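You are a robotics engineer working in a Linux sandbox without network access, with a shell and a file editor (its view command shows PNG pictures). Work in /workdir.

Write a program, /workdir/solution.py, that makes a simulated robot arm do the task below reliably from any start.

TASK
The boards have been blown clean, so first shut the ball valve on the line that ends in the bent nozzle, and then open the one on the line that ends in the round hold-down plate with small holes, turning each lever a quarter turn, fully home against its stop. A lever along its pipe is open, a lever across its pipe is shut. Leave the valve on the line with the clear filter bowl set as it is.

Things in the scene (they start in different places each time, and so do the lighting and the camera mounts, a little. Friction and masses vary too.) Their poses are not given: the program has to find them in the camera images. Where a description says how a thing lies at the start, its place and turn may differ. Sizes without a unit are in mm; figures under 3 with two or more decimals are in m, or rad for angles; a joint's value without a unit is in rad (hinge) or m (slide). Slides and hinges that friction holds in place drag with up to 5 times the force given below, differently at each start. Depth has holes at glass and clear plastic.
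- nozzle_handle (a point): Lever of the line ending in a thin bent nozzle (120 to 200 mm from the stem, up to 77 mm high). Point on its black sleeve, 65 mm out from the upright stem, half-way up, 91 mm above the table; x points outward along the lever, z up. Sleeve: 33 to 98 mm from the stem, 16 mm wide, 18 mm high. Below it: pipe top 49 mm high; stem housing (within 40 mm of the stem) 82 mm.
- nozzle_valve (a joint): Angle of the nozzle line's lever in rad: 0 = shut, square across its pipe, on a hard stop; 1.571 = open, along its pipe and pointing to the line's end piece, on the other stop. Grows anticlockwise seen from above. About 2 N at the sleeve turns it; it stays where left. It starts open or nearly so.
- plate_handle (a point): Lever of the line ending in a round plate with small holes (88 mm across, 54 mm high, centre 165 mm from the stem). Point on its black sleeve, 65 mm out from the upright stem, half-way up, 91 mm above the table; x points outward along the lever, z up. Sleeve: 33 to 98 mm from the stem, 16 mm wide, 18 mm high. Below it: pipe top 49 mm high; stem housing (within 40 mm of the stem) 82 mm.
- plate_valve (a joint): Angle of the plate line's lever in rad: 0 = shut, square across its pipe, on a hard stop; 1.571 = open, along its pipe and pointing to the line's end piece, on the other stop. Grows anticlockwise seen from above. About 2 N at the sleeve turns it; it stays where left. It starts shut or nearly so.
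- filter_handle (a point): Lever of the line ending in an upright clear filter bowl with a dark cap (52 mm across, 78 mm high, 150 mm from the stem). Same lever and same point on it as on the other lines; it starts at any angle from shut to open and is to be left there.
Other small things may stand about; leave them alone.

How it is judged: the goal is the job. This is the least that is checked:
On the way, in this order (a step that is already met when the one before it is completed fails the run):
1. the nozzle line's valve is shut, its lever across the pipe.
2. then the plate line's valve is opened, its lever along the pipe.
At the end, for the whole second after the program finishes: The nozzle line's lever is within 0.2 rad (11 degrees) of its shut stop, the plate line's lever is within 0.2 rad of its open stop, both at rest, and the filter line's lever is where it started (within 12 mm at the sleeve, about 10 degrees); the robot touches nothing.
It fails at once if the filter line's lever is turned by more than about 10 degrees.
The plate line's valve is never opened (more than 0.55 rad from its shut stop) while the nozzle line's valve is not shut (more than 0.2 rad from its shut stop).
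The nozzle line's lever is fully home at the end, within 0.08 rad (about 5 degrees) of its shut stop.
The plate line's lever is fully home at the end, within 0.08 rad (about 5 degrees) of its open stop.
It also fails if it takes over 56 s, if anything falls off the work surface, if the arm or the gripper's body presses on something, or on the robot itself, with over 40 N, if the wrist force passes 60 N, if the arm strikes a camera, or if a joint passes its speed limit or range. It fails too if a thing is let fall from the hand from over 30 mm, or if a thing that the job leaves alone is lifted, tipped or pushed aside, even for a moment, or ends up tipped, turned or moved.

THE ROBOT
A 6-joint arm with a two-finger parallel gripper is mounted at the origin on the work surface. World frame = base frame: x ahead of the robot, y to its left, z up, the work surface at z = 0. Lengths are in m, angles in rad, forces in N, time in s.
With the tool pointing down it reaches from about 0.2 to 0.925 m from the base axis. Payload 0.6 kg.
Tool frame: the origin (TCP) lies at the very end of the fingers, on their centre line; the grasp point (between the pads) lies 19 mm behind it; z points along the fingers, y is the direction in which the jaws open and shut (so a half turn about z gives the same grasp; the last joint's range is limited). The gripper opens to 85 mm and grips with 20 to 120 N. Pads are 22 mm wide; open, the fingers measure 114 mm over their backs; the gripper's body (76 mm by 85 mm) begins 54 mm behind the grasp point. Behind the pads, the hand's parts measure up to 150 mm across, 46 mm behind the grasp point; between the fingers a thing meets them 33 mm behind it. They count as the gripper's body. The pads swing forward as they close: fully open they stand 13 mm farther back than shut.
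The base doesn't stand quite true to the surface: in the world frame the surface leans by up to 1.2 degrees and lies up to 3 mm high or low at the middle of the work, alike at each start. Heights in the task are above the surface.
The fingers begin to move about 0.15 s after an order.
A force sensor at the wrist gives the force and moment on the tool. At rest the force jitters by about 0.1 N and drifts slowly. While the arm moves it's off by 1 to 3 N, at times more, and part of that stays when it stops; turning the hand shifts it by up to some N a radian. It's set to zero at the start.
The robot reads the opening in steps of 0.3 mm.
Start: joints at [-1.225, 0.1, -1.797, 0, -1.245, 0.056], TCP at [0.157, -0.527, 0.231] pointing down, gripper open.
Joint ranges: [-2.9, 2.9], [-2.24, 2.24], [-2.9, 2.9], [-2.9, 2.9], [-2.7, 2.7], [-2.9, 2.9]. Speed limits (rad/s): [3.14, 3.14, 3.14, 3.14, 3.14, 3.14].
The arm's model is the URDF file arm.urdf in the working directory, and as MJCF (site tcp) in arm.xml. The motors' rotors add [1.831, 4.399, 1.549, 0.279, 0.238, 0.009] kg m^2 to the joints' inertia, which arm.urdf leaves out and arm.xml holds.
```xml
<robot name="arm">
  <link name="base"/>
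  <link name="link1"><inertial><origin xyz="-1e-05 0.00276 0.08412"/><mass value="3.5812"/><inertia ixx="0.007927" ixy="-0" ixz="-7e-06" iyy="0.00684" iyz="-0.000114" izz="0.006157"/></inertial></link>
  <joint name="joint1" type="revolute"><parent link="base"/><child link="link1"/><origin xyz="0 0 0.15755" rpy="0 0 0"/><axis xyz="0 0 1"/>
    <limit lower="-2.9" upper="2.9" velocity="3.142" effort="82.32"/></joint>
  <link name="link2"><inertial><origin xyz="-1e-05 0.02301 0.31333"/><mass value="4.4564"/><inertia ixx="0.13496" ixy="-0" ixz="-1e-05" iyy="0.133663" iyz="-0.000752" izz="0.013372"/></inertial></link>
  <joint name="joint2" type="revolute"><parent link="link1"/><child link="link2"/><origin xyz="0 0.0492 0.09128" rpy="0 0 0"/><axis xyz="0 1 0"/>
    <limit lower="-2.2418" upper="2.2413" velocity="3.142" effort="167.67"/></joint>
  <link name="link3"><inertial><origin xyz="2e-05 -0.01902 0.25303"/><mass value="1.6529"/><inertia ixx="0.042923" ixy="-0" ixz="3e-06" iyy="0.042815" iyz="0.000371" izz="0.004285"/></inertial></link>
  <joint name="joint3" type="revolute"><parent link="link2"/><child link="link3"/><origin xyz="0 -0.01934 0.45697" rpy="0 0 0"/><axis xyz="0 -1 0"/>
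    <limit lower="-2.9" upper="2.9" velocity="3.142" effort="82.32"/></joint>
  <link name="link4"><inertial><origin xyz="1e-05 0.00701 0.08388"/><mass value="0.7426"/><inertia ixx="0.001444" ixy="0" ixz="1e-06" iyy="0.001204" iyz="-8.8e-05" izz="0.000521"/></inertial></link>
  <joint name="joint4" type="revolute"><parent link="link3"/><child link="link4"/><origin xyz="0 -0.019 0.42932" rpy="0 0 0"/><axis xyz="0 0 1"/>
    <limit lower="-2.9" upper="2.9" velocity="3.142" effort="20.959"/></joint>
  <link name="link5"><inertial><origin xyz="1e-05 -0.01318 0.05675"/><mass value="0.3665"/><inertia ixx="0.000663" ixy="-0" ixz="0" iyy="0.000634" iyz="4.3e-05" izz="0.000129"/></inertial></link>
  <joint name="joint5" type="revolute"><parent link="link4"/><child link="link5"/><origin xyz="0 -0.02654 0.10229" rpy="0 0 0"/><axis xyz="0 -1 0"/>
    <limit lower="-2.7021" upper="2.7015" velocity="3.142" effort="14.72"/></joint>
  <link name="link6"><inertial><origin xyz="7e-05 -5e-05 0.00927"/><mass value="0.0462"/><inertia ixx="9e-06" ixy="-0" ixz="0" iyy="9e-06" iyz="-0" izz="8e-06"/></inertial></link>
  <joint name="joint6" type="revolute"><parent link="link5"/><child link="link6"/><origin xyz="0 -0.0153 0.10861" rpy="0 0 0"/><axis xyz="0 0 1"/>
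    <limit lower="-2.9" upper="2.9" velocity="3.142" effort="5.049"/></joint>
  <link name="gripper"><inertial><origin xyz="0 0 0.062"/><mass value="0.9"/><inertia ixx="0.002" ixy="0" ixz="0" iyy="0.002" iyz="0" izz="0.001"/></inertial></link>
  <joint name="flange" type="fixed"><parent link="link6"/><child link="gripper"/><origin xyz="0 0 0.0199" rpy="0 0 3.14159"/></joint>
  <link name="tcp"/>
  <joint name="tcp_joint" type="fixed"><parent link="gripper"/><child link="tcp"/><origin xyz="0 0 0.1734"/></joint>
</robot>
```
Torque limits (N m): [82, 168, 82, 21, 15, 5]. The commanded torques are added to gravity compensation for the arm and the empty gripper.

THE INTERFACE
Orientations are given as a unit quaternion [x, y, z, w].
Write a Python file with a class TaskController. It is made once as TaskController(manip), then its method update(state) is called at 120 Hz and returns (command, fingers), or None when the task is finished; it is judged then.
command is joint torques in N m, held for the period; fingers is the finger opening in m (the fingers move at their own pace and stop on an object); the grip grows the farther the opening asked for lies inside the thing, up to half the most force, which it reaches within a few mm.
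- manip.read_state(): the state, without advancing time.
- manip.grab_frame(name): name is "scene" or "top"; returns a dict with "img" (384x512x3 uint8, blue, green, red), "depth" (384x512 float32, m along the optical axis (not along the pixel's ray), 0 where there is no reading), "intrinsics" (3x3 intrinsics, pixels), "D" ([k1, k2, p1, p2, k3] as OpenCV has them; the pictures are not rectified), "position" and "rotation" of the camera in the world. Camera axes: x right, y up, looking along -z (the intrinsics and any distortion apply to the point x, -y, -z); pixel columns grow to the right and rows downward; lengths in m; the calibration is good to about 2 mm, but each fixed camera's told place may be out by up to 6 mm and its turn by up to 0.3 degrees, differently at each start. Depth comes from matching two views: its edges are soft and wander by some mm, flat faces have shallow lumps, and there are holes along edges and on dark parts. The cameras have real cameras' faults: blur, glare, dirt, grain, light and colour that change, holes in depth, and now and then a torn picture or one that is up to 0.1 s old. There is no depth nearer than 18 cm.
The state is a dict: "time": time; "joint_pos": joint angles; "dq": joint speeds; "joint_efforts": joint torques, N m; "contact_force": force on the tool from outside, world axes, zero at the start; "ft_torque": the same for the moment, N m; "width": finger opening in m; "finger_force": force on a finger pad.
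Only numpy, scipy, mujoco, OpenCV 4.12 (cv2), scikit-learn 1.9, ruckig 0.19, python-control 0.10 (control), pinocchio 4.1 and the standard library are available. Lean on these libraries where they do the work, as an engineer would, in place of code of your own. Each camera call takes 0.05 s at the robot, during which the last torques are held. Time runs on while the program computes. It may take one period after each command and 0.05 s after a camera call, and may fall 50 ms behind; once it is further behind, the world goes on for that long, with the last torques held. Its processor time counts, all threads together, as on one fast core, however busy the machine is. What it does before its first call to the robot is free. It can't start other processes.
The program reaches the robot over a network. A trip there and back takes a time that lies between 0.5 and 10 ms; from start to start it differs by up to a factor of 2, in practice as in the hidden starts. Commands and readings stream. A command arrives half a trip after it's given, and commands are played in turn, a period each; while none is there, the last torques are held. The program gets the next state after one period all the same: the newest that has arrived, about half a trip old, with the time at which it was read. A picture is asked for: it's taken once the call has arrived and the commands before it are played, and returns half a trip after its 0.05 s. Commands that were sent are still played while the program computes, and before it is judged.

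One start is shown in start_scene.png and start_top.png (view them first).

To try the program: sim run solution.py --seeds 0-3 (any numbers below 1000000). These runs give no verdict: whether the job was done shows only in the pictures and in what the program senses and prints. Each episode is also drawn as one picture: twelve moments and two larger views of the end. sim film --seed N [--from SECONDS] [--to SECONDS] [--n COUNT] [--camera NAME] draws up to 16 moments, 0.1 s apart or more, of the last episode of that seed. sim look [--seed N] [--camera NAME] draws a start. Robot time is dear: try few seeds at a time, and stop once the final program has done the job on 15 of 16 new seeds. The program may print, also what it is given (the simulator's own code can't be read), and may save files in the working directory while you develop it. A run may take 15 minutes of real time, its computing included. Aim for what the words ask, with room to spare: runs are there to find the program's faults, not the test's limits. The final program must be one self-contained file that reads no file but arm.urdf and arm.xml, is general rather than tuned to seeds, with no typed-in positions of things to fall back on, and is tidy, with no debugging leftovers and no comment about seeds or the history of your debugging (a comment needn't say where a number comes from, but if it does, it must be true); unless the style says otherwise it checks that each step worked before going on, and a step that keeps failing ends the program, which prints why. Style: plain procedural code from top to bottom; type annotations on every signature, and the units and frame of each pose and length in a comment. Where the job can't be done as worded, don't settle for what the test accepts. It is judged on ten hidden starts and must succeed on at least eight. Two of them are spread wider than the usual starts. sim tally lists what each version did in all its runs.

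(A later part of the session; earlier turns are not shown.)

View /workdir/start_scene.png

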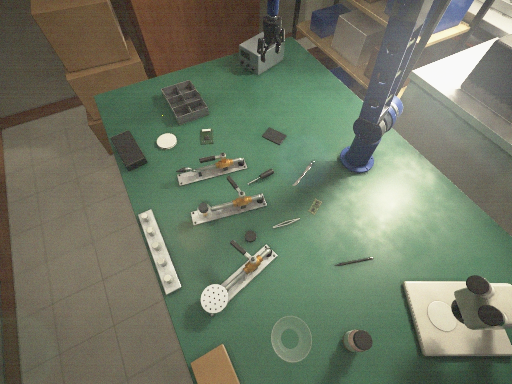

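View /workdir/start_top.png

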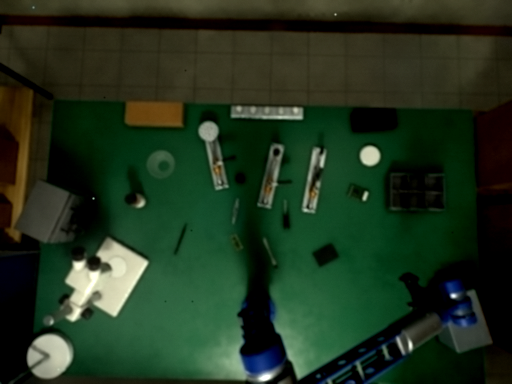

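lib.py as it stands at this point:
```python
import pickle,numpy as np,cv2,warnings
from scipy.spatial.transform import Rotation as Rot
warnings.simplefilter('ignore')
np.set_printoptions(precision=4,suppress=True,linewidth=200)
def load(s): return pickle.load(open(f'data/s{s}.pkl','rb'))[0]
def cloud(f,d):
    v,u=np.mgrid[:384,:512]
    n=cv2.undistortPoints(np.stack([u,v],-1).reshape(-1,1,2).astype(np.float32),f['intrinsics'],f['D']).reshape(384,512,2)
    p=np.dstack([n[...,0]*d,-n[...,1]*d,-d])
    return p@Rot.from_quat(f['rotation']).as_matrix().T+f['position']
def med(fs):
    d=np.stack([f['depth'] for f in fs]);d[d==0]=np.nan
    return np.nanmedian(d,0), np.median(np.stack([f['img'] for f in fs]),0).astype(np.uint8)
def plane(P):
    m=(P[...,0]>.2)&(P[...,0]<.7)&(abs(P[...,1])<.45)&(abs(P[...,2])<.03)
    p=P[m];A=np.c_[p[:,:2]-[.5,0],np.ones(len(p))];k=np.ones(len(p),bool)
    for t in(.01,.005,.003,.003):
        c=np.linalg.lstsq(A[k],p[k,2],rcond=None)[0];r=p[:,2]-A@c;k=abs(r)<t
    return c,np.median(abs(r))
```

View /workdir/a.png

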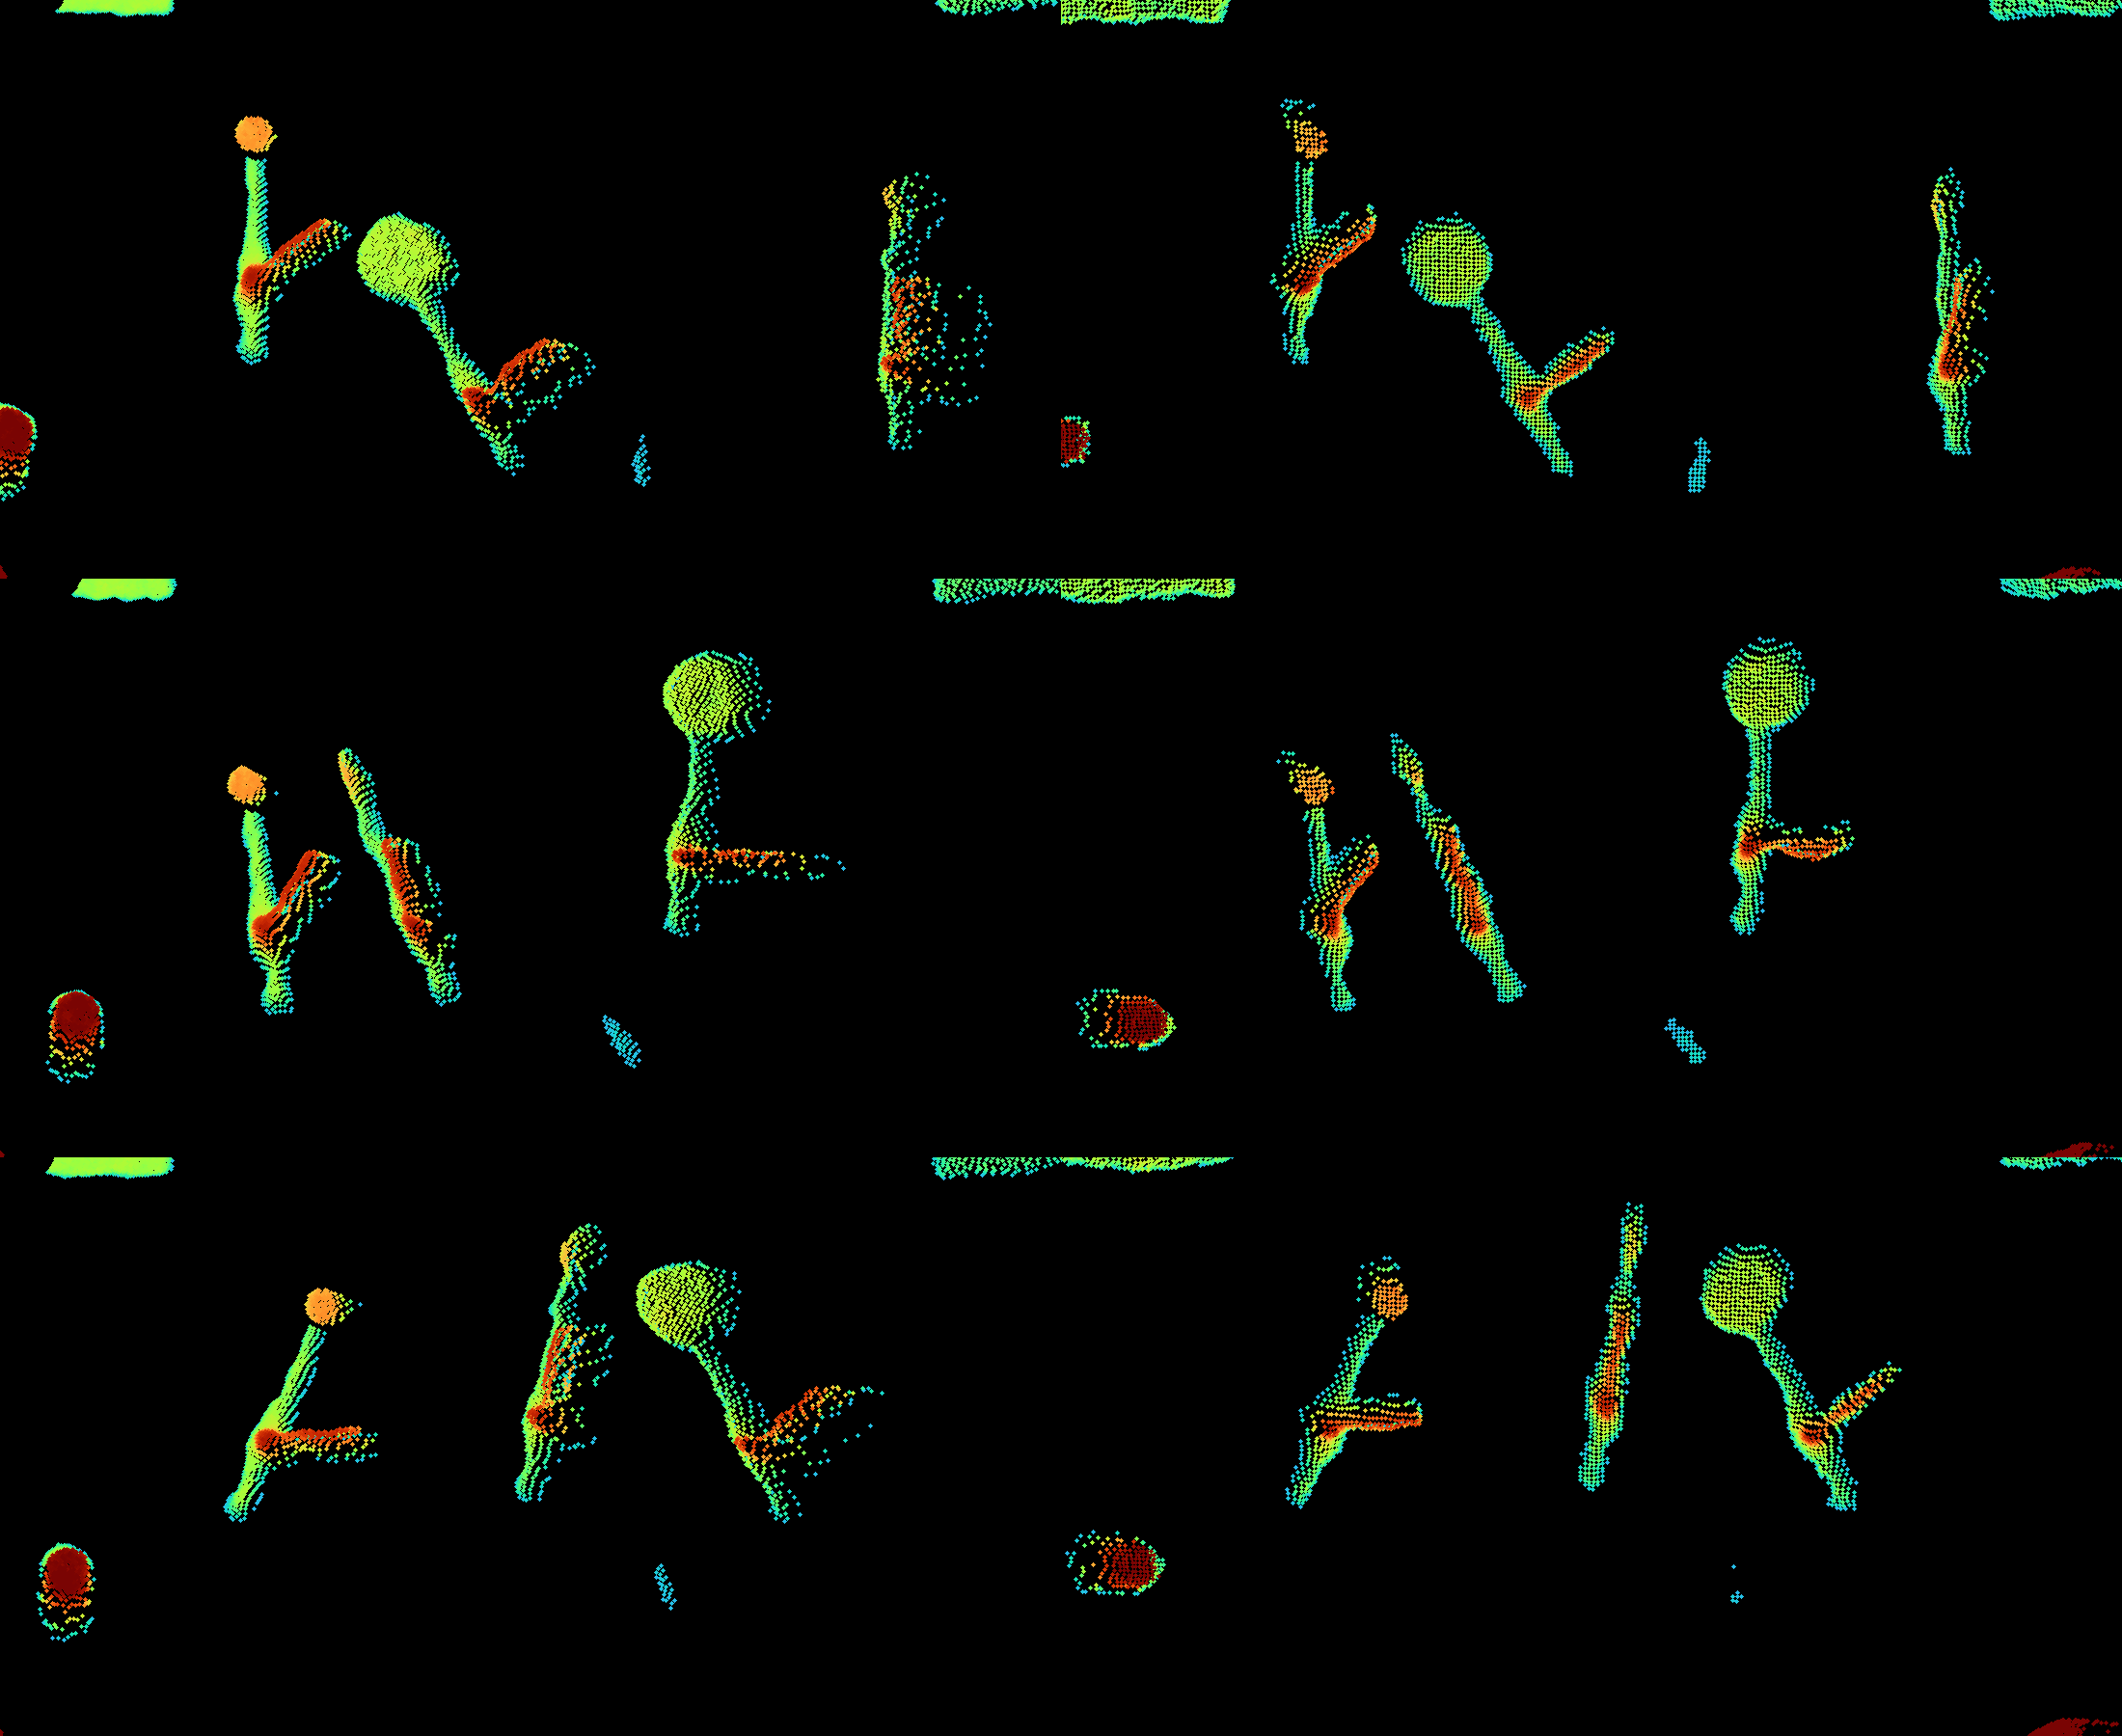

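```bash
cd /workdir; cat > perc.py <<'E'
from lib import *
from scipy.optimize import least_squares, linear_sum_assignment
from scipy.special import expit
import time
class V: pass
def view(fs):
    f=fs[0];d,im=med(fs);P=cloud(f,d);pl,_=plane(P);v=V()
    hf=lambda P:P[...,2]-(P[...,0]-.5)*pl[0]-P[...,1]*pl[1]-pl[2]
    v.P=np.dstack([P[...,:2],hf(P)]);v.eye=np.r_[f['position'][:2],hf(f['position'])]
    R=cloud(f,np.ones_like(d));R=np.dstack([R[...,:2],hf(R)])-v.eye
    v.slope=R[...,:2]/R[...,2:];v.foot=v.eye[:2]-v.slope*v.eye[2];v.h=v.P[...,2];v.f=f;v.pl=pl;v.im=im
    return v
def proj(v,p):
    w=p.copy();w[...,2]+=(p[...,0]-.5)*v.pl[0]+p[...,1]*v.pl[1]+v.pl[2]
    c=(w-v.f['position'])@Rot.from_quat(v.f['rotation']).as_matrix();K=v.f['intrinsics']
    return np.stack([K[0,2]-K[0,0]*c[...,0]/c[...,2],K[1,2]+K[1,1]*c[...,1]/c[...,2]],-1)
def miss(vs,xy,ang,prof):
    u=np.stack([np.cos(ang),np.sin(ang)],-1)
    p=np.empty((len(xy),len(ang),len(prof),3));p[...,:2]=xy[:,None,None]+u[None,:,None]*prof[None,None,:,:1];p[...,2]=prof[:,1]
    o=0
    for v in vs:
        uv=np.rint(proj(v,p)).astype(int);h=v.h[uv[...,1].clip(0,383),uv[...,0].clip(0,511)]
        o=o+np.nan_to_num(np.minimum(abs(h-prof[:,1]),.03),nan=.015)
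    return o/len(vs)
LEV=np.array([(r,.095) for r in np.linspace(0,.09,7)])
PIPE=np.array([(r,.046) for r in (-.075,-.06,-.045,.11,.12)])
END={'nozzle':[(.15,.06),(.17,.068),(.185,.066)],'plate':[(.14,.054),(.165,.054),(.195,.054)],'filter':[(.14,.078),(.15,.078),(.16,.078)]}
def coarse(vs):
    p=np.vstack([v.P.reshape(-1,3) for v in vs]);r=np.hypot(p[:,0],p[:,1])
    p=p[(p[:,2]>.088)&(p[:,2]<.112)&(r>.2)&(r<.93)&(p[:,0]>0)]
    xy=np.unique(np.rint(p[:,:2]/.006),axis=0)*.006
    ang=np.arange(72)*np.pi/36
    L=miss(vs,xy,ang,LEV).mean(-1);k=L.min(1)<.015;print(len(xy),k.sum());xy=xy[k];L=L[k]
    Ls=np.stack([np.roll(L,18-j,1) for j in range(19)],-1)
    res={}
    for kind,e in END.items():
        S=miss(vs,xy,ang,np.r_[PIPE,e]).mean(-1)+Ls.min(-1)
        i,j=np.unravel_index(S.argmin(),S.shape);res[kind]=(np.r_[xy[i],ang[j],Ls[i,j].argmin()*np.pi/36],S[i,j])
    return res
if __name__=='__main__':
  for s in range(12):
    fr=load(s);vs=[view(fr[c::2]) for c in(0,1)];t=time.time();r=coarse(vs);print(s,time.time()-t,r)
E
OMP_NUM_THREADS=1 python perc.py
cat > v4.py <<'E'
from lib import *
fr=load(1);o=[]
for c in(0,1):
    d,im=med(fr[c::2]);P=cloud(fr[c],d);h=P[...,2]
    col=cv2.applyColorMap(np.clip((np.nan_to_num(h))/.3*255,0,255).astype(np.uint8),cv2.COLORMAP_TURBO);o.append(col)
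    for n,m in dict(bottle=(abs(P[...,0]-.4)<.08)&(abs(P[...,1]-.53)<.08)).items(): print(n,np.nanmax(h[m]))
cv2.imwrite('a.png',cv2.resize(np.hstack(o),None,fx=2,fy=2))
E
python v4.py
```

View /workdir/a.png

```text
462 79
0 0.2167980670928955 {'nozzle': (array([0.468 , 0.084 , 0.4363, 1.4835]), np.float64(0.017269298883076427)), 'plate': (array([ 0.486 , -0.12  ,  5.8469,  0.    ]), np.float64(0.01862982286074053)), 'filter': (array([0.588 , 0.3   , 5.8469, 0.3491]), np.float64(0.016644055955172505))}
453 127
1 0.19289159774780273 {'nozzle': (array([0.438 , 0.066 , 0.5236, 0.0873]), np.float64(0.0162098910949783)), 'plate': (array([0.438 , 0.066 , 0.5236, 0.0873]), np.float64(0.01165572374044563)), 'filter': (array([0.558 , 0.3   , 6.1959, 0.6981]), np.float64(0.013473760189643639))}
440 114
2 0.15553689002990723 {'nozzle': (array([0.438 , 0.06  , 6.1087, 1.5708]), np.float64(0.01845939374334948)), 'plate': (array([0.618 , 0.324 , 6.1087, 0.    ]), np.float64(0.01567828192204668)), 'filter': (array([ 0.516 , -0.246 ,  5.9341,  0.9599]), np.float64(0.012996091666644186))}
451 121
3 0.16617298126220703 {'nozzle': (array([0.486 , 0.006 , 6.0214, 0.0873]), np.float64(0.014302138663369234)), 'plate': (array([0.486 , 0.006 , 6.0214, 0.0873]), np.float64(0.011227551709518528)), 'filter': (array([0.474 , 0.264 , 0.1745, 1.4835]), np.float64(0.012163579794673085))}
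467 139
4 0.16700458526611328 {'nozzle': (array([ 0.516 , -0.054 ,  0.1745,  1.4835]), np.float64(0.015046075276386607)), 'plate': (array([0.636 , 0.132 , 0.    , 0.0873]), np.float64(0.013851459963669772)), 'filter': (array([ 0.516 , -0.054 ,  0.1745,  1.4835]), np.float64(0.020606909432607668))}
446 97
5 0.162642240524292 {'nozzle': (array([0.45  , 0.372 , 6.0214, 1.5708]), np.float64(0.010102962455883217)), 'plate': (array([0.45  , 0.372 , 6.0214, 1.5708]), np.float64(0.011567220861829892)), 'filter': (array([0.48  , 0.006 , 0.    , 1.3963]), np.float64(0.012934850191845612))}
480 100
6 0.15877389907836914 {'nozzle': (array([0.48  , 0.336 , 6.0214, 1.5708]), np.float64(0.014800835610715846)), 'plate': (array([ 0.546 , -0.384 ,  6.1959,  0.1745]), np.float64(0.015175628902346477)), 'filter': (array([0.582 , 0.03  , 0.4363, 0.0873]), np.float64(0.013979979521673033))}
433 119
7 0.16197586059570312 {'nozzle': (array([ 0.57  , -0.156 ,  6.1959,  0.    ]), np.float64(0.017435224578749527)), 'plate': (array([ 0.57  , -0.156 ,  6.1959,  0.    ]), np.float64(0.013795167368438145)), 'filter': (array([0.486 , 0.27  , 0.1745, 0.8727]), np.float64(0.013418951662831))}
457 105
8 0.13636493682861328 {'nozzle': (array([ 0.492 , -0.3   ,  6.1087,  1.5708]), np.float64(0.013973585987825152)), 'plate': (array([0.528 , 0.276 , 0.2618, 0.    ]), np.float64(0.013586710304168553)), 'filter': (array([ 0.558 , -0.006 ,  5.9341,  0.6981]), np.float64(0.012610819655213143))}
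448 93
9 0.15946316719055176 {'nozzle': (array([ 0.6   , -0.012 ,  6.1087,  1.4835]), np.float64(0.017417006692659158)), 'plate': (array([ 0.558 , -0.222 ,  0.4363,  0.1745]), np.float64(0.015654276464437396)), 'filter': (array([0.564 , 0.276 , 5.8469, 0.5236]), np.float64(0.016033982816528614))}
446 115
10 0.1821146011352539 {'nozzle': (array([ 0.612 , -0.264 ,  6.1087,  0.1745]), np.float64(0.014981319638985312)), 'plate': (array([ 0.612 , -0.264 ,  6.1087,  0.1745]), np.float64(0.011845405705599794)), 'filter': (array([0.6   , 0.234 , 5.9341, 1.4835]), np.float64(0.01671481208909232))}
439 94
11 0.15845441818237305 {'nozzle': (array([ 0.546 , -0.318 ,  5.6723,  1.3963]), np.float64(0.015534143785836091)), 'plate': (array([0.408 , 0.354 , 0.    , 0.0873]), np.float64(0.015533745598596469)), 'filter': (array([0.468 , 0.012 , 0.2618, 1.2217]), np.float64(0.013296022656207277))}
bottle 0.10739604335826669
bottle 0.10854172267134277
```

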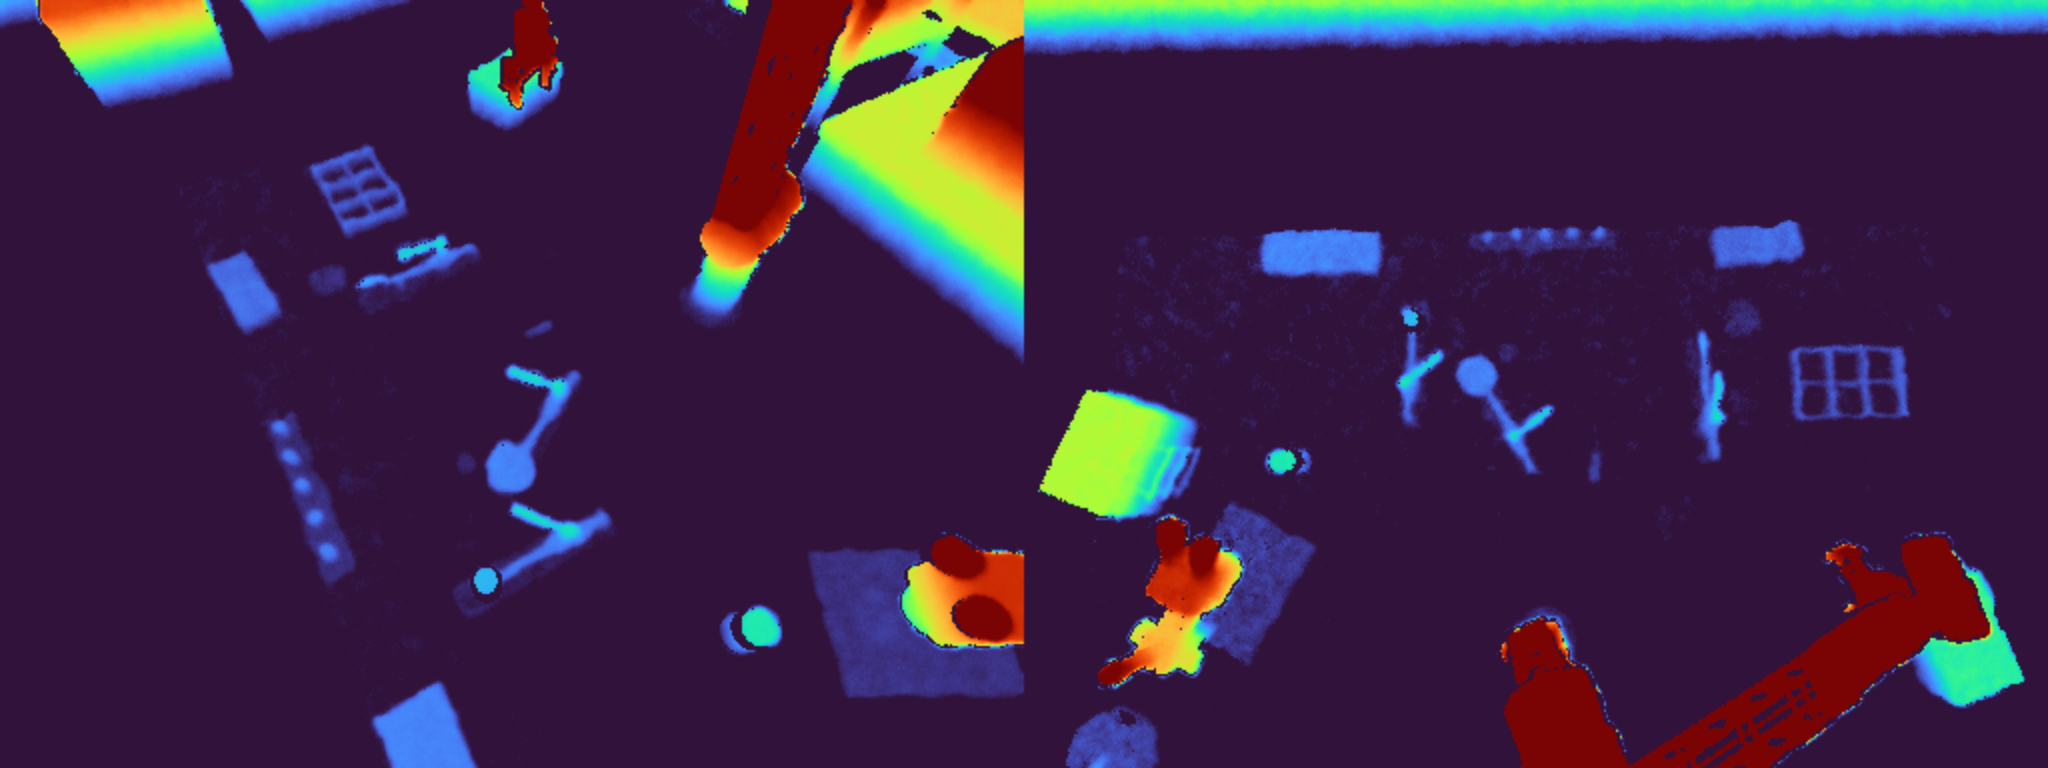

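```bash
cd /workdir; cat > perc2.py <<'E'
from perc import *
# x0,x1,radius,top,on lever
COMMON=[(-.07,.16,.028,.006,0),(-.075,.12,.010,.044,0),(-.015,.015,.018,.055,0)]
ENDS={'nozzle':[(.15,.19,.009,.068,0)],'plate':[(.165,.165,.044,.054,0)],'filter':[(.15,.15,.018,.078,0)]}
TOP=[(0,0,.013,.08,0),(0,.092,.009,.097,1),(0,0,.013,.103,0)]
def render(foot,slope,x,parts,soft=.0022):
    h=np.zeros(len(foot));rel=foot-x[:2]
    for a,b,r,top,lev in parts:
        ang=x[2]+lev*(x[3]-np.pi/2);c,s=np.cos(ang),np.sin(ang)
        p=rel+slope*top;u=p[:,0]*c+p[:,1]*s;w=p[:,1]*c-p[:,0]*s
        d=np.hypot(u-u.clip(min(a,b),max(a,b)),w)
        h+=expit((r-d)/soft)*(top-h)
    return h
def pix(v,x):
    m=np.zeros((384,512),np.uint8)
    for a,b,r,top,lev in [(-.08,.17,.03,.04,0),(.165,.165,.055,.06,0),(0,.1,.025,.095,1)]:
        ang=x[2]+lev*(x[3]-np.pi/2);c,s=np.cos(ang),np.sin(ang)
        p=v.foot+v.slope*top-x[:2];u=p[...,0]*c+p[...,1]*s;w=p[...,1]*c-p[...,0]*s
        m|=np.hypot(u-u.clip(a,b),w)<r
    m=(m>0)&np.isfinite(v.h)
    return v.foot[m],v.slope[m],v.h[m]
def fit(px,x,parts):
    r=least_squares(lambda x:render(px[0],px[1],x,parts)-px[2],x,loss='soft_l1',f_scale=.008,x_scale=[.01,.01,.1,.1],max_nfev=15,xtol=1e-3,ftol=1e-3)
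    return r.x,np.mean(abs(r.fun))
def cands(vs,n=3):
    p=np.vstack([v.P.reshape(-1,3) for v in vs]);r=np.hypot(p[:,0],p[:,1])
    p=p[(p[:,2]>.088)&(p[:,2]<.112)&(r>.2)&(r<.93)&(p[:,0]>0)]
    xy=np.unique(np.rint(p[:,:2]/.006),axis=0)*.006
    ang=np.arange(72)*np.pi/36
    L=miss(vs,xy,ang,LEV).mean(-1);k=L.min(1)<.018;xy=xy[k];L=L[k]
    Ls=np.stack([np.roll(L,18-j,1) for j in range(19)],-1)
    S=np.min([miss(vs,xy,ang,np.r_[PIPE,e]).mean(-1) for e in END.values()],0)+Ls.min(-1)
    out=[]
    for _ in range(n):
        i,j=np.unravel_index(S.argmin(),S.shape);out.append((np.r_[xy[i],ang[j],Ls[i,j].argmin()*np.pi/36],S[i,j]))
        S[np.linalg.norm(xy-xy[i],axis=1)<.05]=1
    return out
if __name__=='__main__':
  keep=[]
  for s in range(12):
    fr=load(s);vs=[view(fr[c::2]) for c in(0,1)];print('seed',s)
    for x,sc in cands(vs,6):
        pxs=[pix(v,x) for v in vs];px=[np.concatenate(a) for a in zip(*pxs)]
        fs={k:fit(px,x,COMMON+ENDS[k]+TOP) for k in ENDS};k=min(fs,key=lambda k:fs[k][1])
        per=[fit(p,fs[k][0],COMMON+ENDS[k]+TOP) for p in pxs]
        print('  %.4f'%sc,k,fs[k][0],np.array([f[1] for f in fs.values()])*1000,'diff',(per[0][0]-per[1][0])*1000,len(px[0]))
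        if fs[k][1]<.0065: keep+= [(k,p,f[0],c) for c,(p,f) in enumerate(zip(pxs,per))]
  pickle.dump(keep,open('keep.pkl','wb'));print(len(keep))
E
OMP_NUM_THREADS=1 python perc2.py
```

```text
seed 0
  0.0166 filter [0.5884 0.2975 5.8859 0.2541] [ 8.577  12.5523  6.4423] diff [ -7.6307   1.0391 -22.7921  32.4831] 3603
  0.0173 nozzle [0.4738 0.0815 0.4768 1.5238] [ 6.1804 14.5688  8.1527] diff [ -9.4009  -1.6356  20.1223 -18.9163] 2771
  0.0186 plate [ 0.4882 -0.1213  5.8077  0.0171] [14.8987  8.0212 15.086 ] diff [-11.4205   2.2804   6.0821  39.5017] 2810
  0.0228 nozzle [0.5516 0.1201 3.5963 1.6011] [11.8703 19.7665 11.9034] diff [-11.4891   0.0755 -29.9808 130.3907] 2674
  0.0299 plate [ 0.0502 -0.7438  3.7047  1.5636] [186.9309 182.6531 185.5579] diff [ -11.3291  -15.0844  -34.0823 -285.9157] 2102
  0.0312 nozzle [0.5802 0.2167 1.9439 1.0802] [16.2863 25.3391 16.6179] diff [-15.8596  -0.5382 -83.7707 -66.8647] 3500
seed 1
  0.0117 plate [0.4376 0.0621 0.4935 0.1534] [14.6405  7.5055 15.028 ] diff [  6.7837  -4.1662 -25.2065  52.5684] 3211
  0.0135 filter [0.5606 0.292  6.2534 0.7031] [ 8.2318 13.0314  6.0194] diff [  8.8605  -6.7209  17.8469 -15.6993] 3764
  0.0185 nozzle [ 0.4693 -0.3692  0.046   1.4462] [ 7.9877 13.9276  9.1638] diff [  7.7894  -1.4341 -47.2447  53.0702] 2421
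  0.0233 nozzle [ 0.5528 -0.3711  3.1292  1.5766] [14.3687 21.3278 14.588 ] diff [  5.5363  -5.978  -66.4566  26.3975] 2323
  0.0277 plate [ 0.0525 -0.7467  3.6472  1.5042] [181.6027 177.5617 180.371 ] diff [   1.9004   -5.8397   30.0884 -216.0579] 1956
  0.0283 nozzle [0.6094 0.2303 2.5261 1.2668] [15.2445 23.6299 15.4145] diff [   1.7226  -12.5676   12.0312 -206.2841] 3384
seed 2
  0.0130 filter [ 0.5156 -0.2453  5.8799  1.0169] [ 9.0798 11.9914  6.7587] diff [ -3.2952   7.3789 -26.815  -12.0946] 2355
  0.0157 plate [0.612  0.3274 6.0646 0.1472] [13.5608  6.1532 13.8142] diff [-5.5412  6.9223  5.6101 -0.9617] 4048
  0.0179 nozzle [0.4401 0.0612 6.1428 1.4688] [ 7.5683 14.71    9.5453] diff [ -3.2663   8.0618 -17.0384  12.5816] 2702
  0.0247 nozzle [0.5215 0.0453 2.9891 1.5359] [12.3068 18.8836 12.5294] diff [ -3.4209   4.2137 -65.8713   3.7242] 2647
  0.0283 filter [ 0.5594 -0.3116  2.3311  1.3547] [14.9007 22.9867 14.8649] diff [ -29.6721  -14.4424 -364.3944  -16.5573] 2159
  0.0299 plate [ 0.0515 -0.7335  3.7707  1.588 ] [184.5645 179.905  182.7533] diff [ -9.3334 -12.8921 -51.6576 -10.6448] 1911
seed 3
  0.0112 plate [0.4859 0.0076 6.0257 0.1006] [14.8277  6.6979 15.0451] diff [ 2.2607  7.6599 -6.8127  1.6205] 2972
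  0.0122 filter [0.4745 0.2654 0.1728 1.5266] [ 9.2324 14.7404  7.038 ] diff [  4.8592   8.1452  -5.1325 -21.6268] 2945
  0.0244 nozzle [ 0.5107 -0.2497  6.0482  1.5063] [11.1636 16.291  13.0082] diff [  1.7816  13.8583 -37.146   33.8028] 2353
  0.0270 nozzle [0.5565 0.2769 3.3166 1.5311] [13.3771 21.7776 13.395 ] diff [  5.3588   6.2558 -75.934   77.2315] 2837
  0.0270 nozzle [ 0.5919 -0.2755  2.8632  1.5066] [15.7862 22.5033 16.0255] diff [  2.6709   7.5392 -93.6572 -24.5913] 2329
  0.0307 plate [ 0.4704 -0.0681  1.3802  1.5569] [15.4555 11.2871 15.4374] diff [  -2.6693    8.7029  235.64   -319.2754] 2601
seed 4
  0.0139 plate [ 0.6344  0.1329 -0.0207  0.1597] [14.3907  6.578  14.5451] diff [ 5.1665  6.7254 -1.0084 -5.8209] 3426
  0.0150 nozzle [ 0.5179 -0.0576  0.1847  1.563 ] [ 6.9055 14.9178  9.1891] diff [  3.4684   4.9913 -11.2504  -9.7218] 2612
  0.0197 filter [ 0.6015 -0.0448  3.2858  1.5702] [12.6934 20.213  12.6756] diff [  3.468    0.8994 -44.8019 -71.712 ] 2506
  0.0208 filter [ 0.5685 -0.2771  0.0401  0.5579] [11.1015 13.385   8.8214] diff [  7.9519   4.3492  19.4506 -23.6744] 2464
  0.0268 plate [ 0.0604 -0.7359  3.6568  1.5208] [187.6131 182.5651 186.816 ] diff [   4.2795  -13.283   -37.7982 -189.9928] 2053
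  0.0317 plate [ 0.1204 -0.8725  1.8306  1.4286] [292.2626 285.6342 290.0177] diff [  -9.227   -39.1743  -79.9748 -162.4243] 1687
seed 5
  0.0101 nozzle [0.4567 0.3735 5.9833 1.5486] [ 4.9282 14.1628  7.3108] diff [1.6131 1.167  7.5761 7.8295] 3479
  0.0129 filter [ 0.4866  0.0084 -0.0176  1.3398] [ 8.7868 12.7694  6.5767] diff [ 7.6169  1.2847 19.1654 -7.812 ] 2604
  0.0154 plate [ 0.5703 -0.2748  0.2694  0.1891] [15.1     7.1481 15.3169] diff [ 7.0455  2.1253 -1.6677  4.2775] 2676
  0.0173 filter [0.5378 0.3478 2.8353 1.5775] [10.3295 17.0342 10.2735] diff [  4.6252  -0.1008 -87.9777  85.2901] 3497
  0.0246 nozzle [ 0.5693 -0.0057  3.0396  1.5115] [14.144  21.9527 14.3493] diff [  2.0462  -0.318  -56.5912  15.2329] 2588
  0.0323 plate [ 0.0534 -0.7491  3.6495  1.4412] [197.9634 192.9638 196.7066] diff [   2.621    -9.9813    8.9253 -239.8826] 1940
seed 6
  0.0140 filter [0.5845 0.0312 0.4596 0.0596] [10.3165 14.5315  7.9188] diff [  9.5387   7.6656 -17.276  -30.1522] 3039
  0.0148 nozzle [0.4862 0.3352 6.0375 1.5312] [ 7.3098 15.8768  9.3755] diff [  5.6279   8.7976 -15.1884 -48.7869] 3312
  0.0152 plate [ 0.5454 -0.3854  6.2309  0.1218] [15.3059  8.7492 15.7742] diff [ 5.1086  5.8046  9.7264 77.9187] 2536
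  0.0231 filter [0.5672 0.3129 2.8858 1.5665] [12.0316 19.4267 11.9811] diff [   6.2136    4.2501 -109.155    37.7775] 3310
  0.0283 plate [ 0.0535 -0.7554  3.677   1.4758] [199.8758 195.0511 198.3934] diff [   7.02     -1.7721   14.9897 -179.6698] 1917
  0.0331 plate [ 0.1301 -0.882   1.8245  1.2849] [256.1858 250.0803 254.8573] diff [ -2.2656 -29.9847 -37.3208 321.3487] 1592
seed 7
  0.0134 filter [0.4888 0.2735 0.1418 0.8823] [ 8.7211 14.0137  6.6447] diff [ 1.0836  7.9335 -4.4689 -3.4113] 3638
  0.0138 plate [ 0.5663 -0.1578  6.1693  0.1134] [14.5622  6.9306 14.702 ] diff [ -1.7226   9.9492 -42.792   43.9747] 2920
  0.0175 nozzle [0.4925 0.1202 0.4266 1.4757] [ 6.623  15.6989  8.5819] diff [  0.1071   6.753   -0.6867 -12.4381] 2991
  0.0238 filter [0.5566 0.2352 4.1562 0.0373] [21.1994 22.0287 19.8401] diff [  -2.6008    2.1988   14.5497 -121.1135] 3519
  0.0242 nozzle [0.5691 0.1511 3.5639 1.5258] [11.5047 19.448  11.7711] diff [ -1.0557   5.2356 -37.6319  58.5532] 2855
  0.0298 plate [ 0.0502 -0.7396  3.7436  1.5529] [197.4093 192.7498 196.419 ] diff [  4.4718  -0.7778 -74.4053  26.5418] 2172
seed 8
  0.0126 filter [ 0.561  -0.007   5.9515  0.6604] [ 9.0402 12.0566  6.5672] diff [ 5.3171  1.0848 -1.6624 23.6591] 2863
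  0.0136 plate [0.528  0.2769 0.3074 0.0127] [14.1091  5.1234 14.4263] diff [  6.2833   2.3258  -1.9464 -25.6883] 3976
  0.0140 nozzle [ 0.4916 -0.2991  6.0998  1.5577] [ 7.5677 14.6172  9.4701] diff [ 4.0325  0.0421  5.0021 -1.7373] 2336
  0.0214 nozzle [ 0.5753 -0.3156  2.9017  1.6194] [13.8836 20.434  14.0609] diff [  3.3314  -0.1055 -66.003   83.5514] 2318
  0.0305 plate [ 0.5814 -0.0846  1.7641  1.5981] [14.4088 13.8175 14.1555] diff [  -6.7584   15.3959  108.2633 -271.4947] 2602
  0.0314 plate [ 0.0529 -0.7506  3.682   1.5582] [212.6878 207.8017 211.5396] diff [  1.7406  -4.6177  -7.1692 -65.8094] 1925
seed 9
  0.0157 plate [ 0.5553 -0.2237  0.4542  0.2357] [14.1109  7.1632 14.6483] diff [ -4.8161   5.6388  15.3741 -26.3158] 2696
  0.0160 filter [0.561  0.2736 5.8781 0.4856] [ 8.8224 12.833   6.758 ] diff [-7.85    5.2135 -9.3879 -5.8616] 3568
  0.0174 nozzle [ 0.5867 -0.0102  6.1122  1.523 ] [ 7.3584 14.8243  9.7431] diff [ -5.9859   7.3074 -15.8148  -6.4536] 2760
  0.0208 filter [ 0.6662 -0.0265  2.9539  1.5209] [13.6828 21.033  13.6445] diff [ -5.4734   2.5283 -93.3271 -17.2257] 2632
  0.0270 plate [ 0.0606 -0.735   3.716   1.5629] [195.1105 189.5319 194.2458] diff [  0.9962  -3.4242 -33.4944  -5.3694] 2004
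  0.0330 plate [ 0.0488 -0.7271  3.8206 -1.694 ] [144.1395 140.0785 140.8065] diff [  26.7906   -4.9371 -170.7561  355.6611] 1983
seed 10
  0.0118 plate [ 0.6116 -0.2632  6.1247  0.1679] [14.4278  6.7724 14.6408] diff [  6.3014   4.4235  -3.4481 -72.5452] 2617
  0.0127 nozzle [ 0.5744 -0.0874  6.0654  1.5378] [ 7.8462 15.075   9.6168] diff [  3.8825   5.3512   9.7487 -30.3544] 2522
  0.0163 nozzle [ 0.6566 -0.1079  2.8847  1.5943] [13.3411 20.7685 13.4038] diff [  3.701    2.9611 -64.0455   2.345 ] 2489
  0.0167 filter [0.5999 0.233  5.9891 1.4632] [ 9.5796 14.2321  7.4131] diff [  4.2713   7.3804  -3.9828 -11.6875] 2995
  0.0271 filter [0.6782 0.2033 2.8043 1.5578] [12.3346 18.8624 12.2235] diff [   2.0206    2.4888 -103.4236   46.0765] 3064
  0.0309 plate [ 0.0571 -0.7488  3.6464  1.4532] [197.7474 192.5435 196.8031] diff [  -5.6239  -13.2353    5.6867 -198.6776] 1829
seed 11
  0.0133 filter [0.4684 0.0111 0.2926 1.2387] [ 8.6476 12.4202  6.2232] diff [ 7.5069  0.2139 16.1764 -0.1959] 2663
  0.0155 plate [0.4126 0.354  0.008  0.0674] [14.1235  5.7212 14.4373] diff [ 6.5729  0.7387 -0.1174 39.338 ] 3774
  0.0155 nozzle [ 0.5458 -0.3176  5.6836  1.3699] [ 8.5015 14.6745 10.1486] diff [  7.5349   0.2148 -10.8355 -40.2631] 2327
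  0.0275 plate [ 0.0519 -0.7485  3.673   1.4915] [178.946  173.994  177.8113] diff [   2.5582   -6.1397   13.2226 -137.9189] 2019
  0.0278 filter [0.5479 0.0162 3.2763 1.5045] [14.4192 22.7793 14.4061] diff [  7.5825   0.2825 -14.7528  45.7526] 2507
  0.0297 nozzle [ 0.607  -0.3697  2.4837  1.5527] [14.9375 22.4519 15.3492] diff [  0.3191  -0.5303 -72.7108 -89.6596] 2140
16
```

```bash
cd /workdir; cat > tune.py <<'E'
from perc2 import *
def build(t):
    C=[(t[0],t[1],t[2],t[3],0),(t[4],t[5],t[6],t[7],0),(-t[8],t[8],t[9],t[10],0)]
    E={'nozzle':[(t[11],t[12],t[13],t[14],0)],'plate':[(.165,.165,t[15],t[16],0)],'filter':[(.15,.15,t[17],t[18],0)]}
    T=[(0,0,t[19],.08,0),(0,t[20],t[21],t[22],1),(0,0,t[23],t[24],0)]
    return C,E,T,t[25]
t=np.array([-.07,.16,.028,.006,-.075,.12,.01,.044,.015,.018,.055,.15,.19,.009,.068,.044,.054,.018,.078,.013,.092,.009,.097,.013,.103,.0022])
D=[]
for s in range(12):
    fr=load(s);vs=[view(fr[c::2]) for c in(0,1)];got={}
    for x,sc in cands(vs,5):
        pxs=[pix(v,x) for v in vs];px=[np.concatenate(a) for a in zip(*pxs)]
        for k in ENDS:
            y,e=fit(px,x,COMMON+ENDS[k]+TOP)
            if e<got.get(k,(1,))[0]: got[k]=(e,y)
    if s==3: got['nozzle']=(0,np.array([ 0.5107,-0.2497,6.0482,1.5063]))
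    for k,(e,y) in got.items():
        for c,v in enumerate(vs): D.append([k,pix(v,y),y,s,c])
import perc2
for it in range(3):
    C,E,T,so=build(t)
    for d in D:
        r=least_squares(lambda x:render(d[1][0],d[1][1],x,C+E[d[0]]+T,so)-d[1][2],d[2],loss='soft_l1',f_scale=.008,x_scale=[.01,.01,.1,.1]);d[2]=r.x
    def f(t):
        C,E,T,so=build(t);return np.concatenate([render(d[1][0],d[1][1],d[2],C+E[d[0]]+T,so)-d[1][2] for d in D])
    r=least_squares(f,t,loss='soft_l1',f_scale=.008,x_scale=.003,max_nfev=8);t=r.x;print(np.mean(abs(r.fun)),build(np.round(t,4).tolist()))
C,E,T,so=build(t)
for d in D: print(d[3],d[4],d[0],d[2],'%.1f'%(1000*np.mean(abs(render(d[1][0],d[1][1],d[2],C+E[d[0]]+T,so)-d[1][2]))))
fr=load(3);o=[]
for c in(0,1):
    v=view(fr[c::2]);col=cv2.applyColorMap(np.clip((np.nan_to_num(v.h)+.01)/.12*255,0,255).astype(np.uint8),cv2.COLORMAP_TURBO);col[np.isnan(v.h)]=255
    sl=[np.s_[120:220,170:290],np.s_[140:240,240:360]][c]
    o+=[v.im[sl],col[sl]]
cv2.imwrite('a.png',cv2.resize(np.hstack(o),None,fx=4,fy=4,interpolation=0))
E
OMP_NUM_THREADS=1 python tune.py
```

View /workdir/a.png

```text
0.004561095035931985 ([(-0.0709, 0.1793, 0.0281, 0.0085, 0), (-0.0728, 0.1324, 0.0095, 0.0463, 0), (-0.0177, 0.0177, 0.0165, 0.0501, 0)], {'nozzle': [(0.1501, 0.1871, 0.0086, 0.0679, 0)], 'plate': [(0.165, 0.165, 0.044, 0.0538, 0)], 'filter': [(0.15, 0.15, 0.0211, 0.0752, 0)]}, [(0, 0, 0.012, 0.08, 0), (0, 0.0897, 0.009, 0.0967, 1), (0, 0, 0.0093, 0.1031, 0)], 0.0028)
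0.004534843381256866 ([(-0.0709, 0.1798, 0.0279, 0.0086, 0), (-0.0726, 0.135, 0.0095, 0.0462, 0), (-0.0177, 0.0177, 0.0166, 0.0498, 0)], {'nozzle': [(0.1521, 0.1868, 0.0087, 0.068, 0)], 'plate': [(0.165, 0.165, 0.044, 0.0537, 0)], 'filter': [(0.15, 0.15, 0.0211, 0.0757, 0)]}, [(0, 0, 0.0122, 0.08, 0), (0, 0.0897, 0.009, 0.0964, 1), (0, 0, 0.0089, 0.1034, 0)], 0.0028)
0.004532461057628607 ([(-0.0709, 0.1799, 0.0279, 0.0086, 0), (-0.0726, 0.1354, 0.0095, 0.0461, 0), (-0.0177, 0.0177, 0.0166, 0.0497, 0)], {'nozzle': [(0.1525, 0.1868, 0.0087, 0.0679, 0)], 'plate': [(0.165, 0.165, 0.044, 0.0536, 0)], 'filter': [(0.15, 0.15, 0.0211, 0.0759, 0)]}, [(0, 0, 0.0122, 0.08, 0), (0, 0.0897, 0.009, 0.0962, 1), (0, 0, 0.0087, 0.1035, 0)], 0.0028)
0 0 nozzle [0.4706 0.0807 0.483  1.5224] 3.8
0 1 nozzle [0.4807 0.083  0.4635 1.5341] 4.9
0 0 plate [ 0.4833 -0.1216  5.8109  0.0247] 4.6
0 1 plate [ 0.4948 -0.1227  5.8024 -0.0229] 4.6
0 0 filter [0.5863 0.298  5.8821 0.2713] 3.6
0 1 filter [0.5936 0.2976 5.8917 0.2583] 5.0
1 0 nozzle [ 0.4716 -0.3704  0.0174  1.4819] 6.6
1 1 nozzle [ 0.4648 -0.3684  0.0592  1.4264] 4.7
1 0 plate [0.4392 0.0595 0.4984 0.1921] 4.7
1 1 plate [0.4334 0.0644 0.5229 0.1245] 4.7
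1 0 filter [0.5627 0.2898 6.2678 0.6906] 3.7
1 1 filter [0.5545 0.2973 6.2358 0.7103] 4.2
2 0 nozzle [0.4381 0.0652 6.1322 1.4677] 4.2
2 1 nozzle [0.4422 0.0567 6.1523 1.4612] 4.4
2 0 plate [0.6107 0.3292 6.0627 0.1528] 3.7
2 1 plate [0.6166 0.3224 6.0574 0.1399] 4.6
2 0 filter [ 0.5147 -0.2413  5.8693  0.9928] 5.4
2 1 filter [ 0.5173 -0.2483  5.8934  1.0133] 4.2
3 0 nozzle [ 0.5119 -0.2421  6.0305  1.5321] 5.9
3 1 nozzle [ 0.5109 -0.256   6.062   1.5112] 5.1
3 0 plate [0.4862 0.0121 6.0133 0.1276] 3.9
3 1 plate [0.4843 0.0043 6.0205 0.1201] 5.4
3 0 filter [0.4751 0.268  0.1644 1.5228] 3.7
3 1 filter [0.4711 0.2607 0.176  1.5222] 4.4
4 0 nozzle [ 0.5183 -0.0554  0.1734  1.5725] 5.3
4 1 nozzle [ 0.5151 -0.0603  0.1824  1.5893] 5.1
4 0 plate [ 0.6354  0.1349 -0.0244  0.1674] 3.8
4 1 plate [ 0.6305  0.1284 -0.0249  0.1746] 4.1
4 0 filter [ 0.5716 -0.2746  0.0524  0.5692] 5.7
4 1 filter [ 0.5635 -0.2789  0.0298  0.5983] 5.1
5 0 nozzle [0.4579 0.3733 5.9859 1.5543] 3.8
5 1 nozzle [0.4556 0.3731 5.9768 1.5407] 4.1
5 0 plate [ 0.573  -0.2737  0.2679  0.2091] 4.5
5 1 plate [ 0.5661 -0.276   0.2711  0.2074] 4.7
5 0 filter [ 0.4886  0.0092 -0.0087  1.3325] 4.2
5 1 filter [ 0.4819  0.0075 -0.0314  1.3491] 4.7
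6 0 nozzle [0.4872 0.337  6.0326 1.5218] 3.8
6 1 nozzle [0.4817 0.3291 6.0458 1.5647] 5.0
6 0 plate [ 0.5472 -0.3807  6.2324  0.2108] 5.8
6 1 plate [ 0.543  -0.387   6.2217  0.1256] 5.4
6 0 filter [0.5864 0.0334 0.4599 0.0747] 4.4
6 1 filter [0.5772 0.026  0.469  0.1075] 5.0
7 0 nozzle [0.4921 0.1225 0.4199 1.4727] 3.9
7 1 nozzle [0.4917 0.1161 0.4186 1.4871] 4.7
7 0 plate [ 0.5655 -0.1531  6.1462  0.1354] 3.9
7 1 plate [ 0.5678 -0.1634  6.1929  0.0837] 5.3
7 0 filter [0.4892 0.276  0.1387 0.8631] 3.6
7 1 filter [0.4881 0.2682 0.1353 0.8761] 5.0
8 0 nozzle [ 0.4931 -0.2984  6.104   1.5453] 7.9
8 1 nozzle [ 0.4879 -0.2992  6.096   1.5676] 4.8
8 0 plate [0.5291 0.2772 0.3074 0.0133] 3.4
8 1 plate [0.5231 0.2751 0.3088 0.0352] 4.5
8 0 filter [ 0.5622 -0.0062  5.9543  0.6832] 4.2
8 1 filter [ 0.557  -0.007   5.9465  0.6677] 4.5
9 0 nozzle [ 0.5815 -0.0053  6.0999  1.5124] 4.9
9 1 nozzle [ 0.5881 -0.0132  6.1184  1.5209] 5.0
9 0 plate [ 0.553  -0.2215  0.4634  0.2223] 4.3
9 1 plate [ 0.5583 -0.2267  0.449   0.2398] 4.8
9 0 filter [0.5588 0.2753 5.8778 0.4878] 3.8
9 1 filter [0.5673 0.2697 5.8768 0.4987] 4.3
10 0 nozzle [ 0.5747 -0.0839  6.0653  1.5345] 5.7
10 1 nozzle [ 0.5706 -0.09    6.0584  1.5704] 4.4
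10 0 plate [ 0.6143 -0.2601  6.119   0.1447] 5.1
10 1 plate [ 0.6078 -0.2647  6.123   0.2215] 5.1
10 0 filter [0.6    0.2344 5.9991 1.4574] 3.9
10 1 filter [0.5966 0.2278 5.9878 1.4692] 5.8
11 0 nozzle [ 0.5488 -0.3154  5.676   1.3518] 7.5
11 1 nozzle [ 0.5411 -0.3168  5.6864  1.3899] 5.4
11 0 plate [0.4137 0.3539 0.0079 0.0689] 3.4
11 1 plate [0.4077 0.3536 0.0067 0.0189] 4.7
11 0 filter [0.4706 0.0108 0.3035 1.2358] 3.9
11 1 filter [0.4637 0.0108 0.2871 1.2396] 4.8
```

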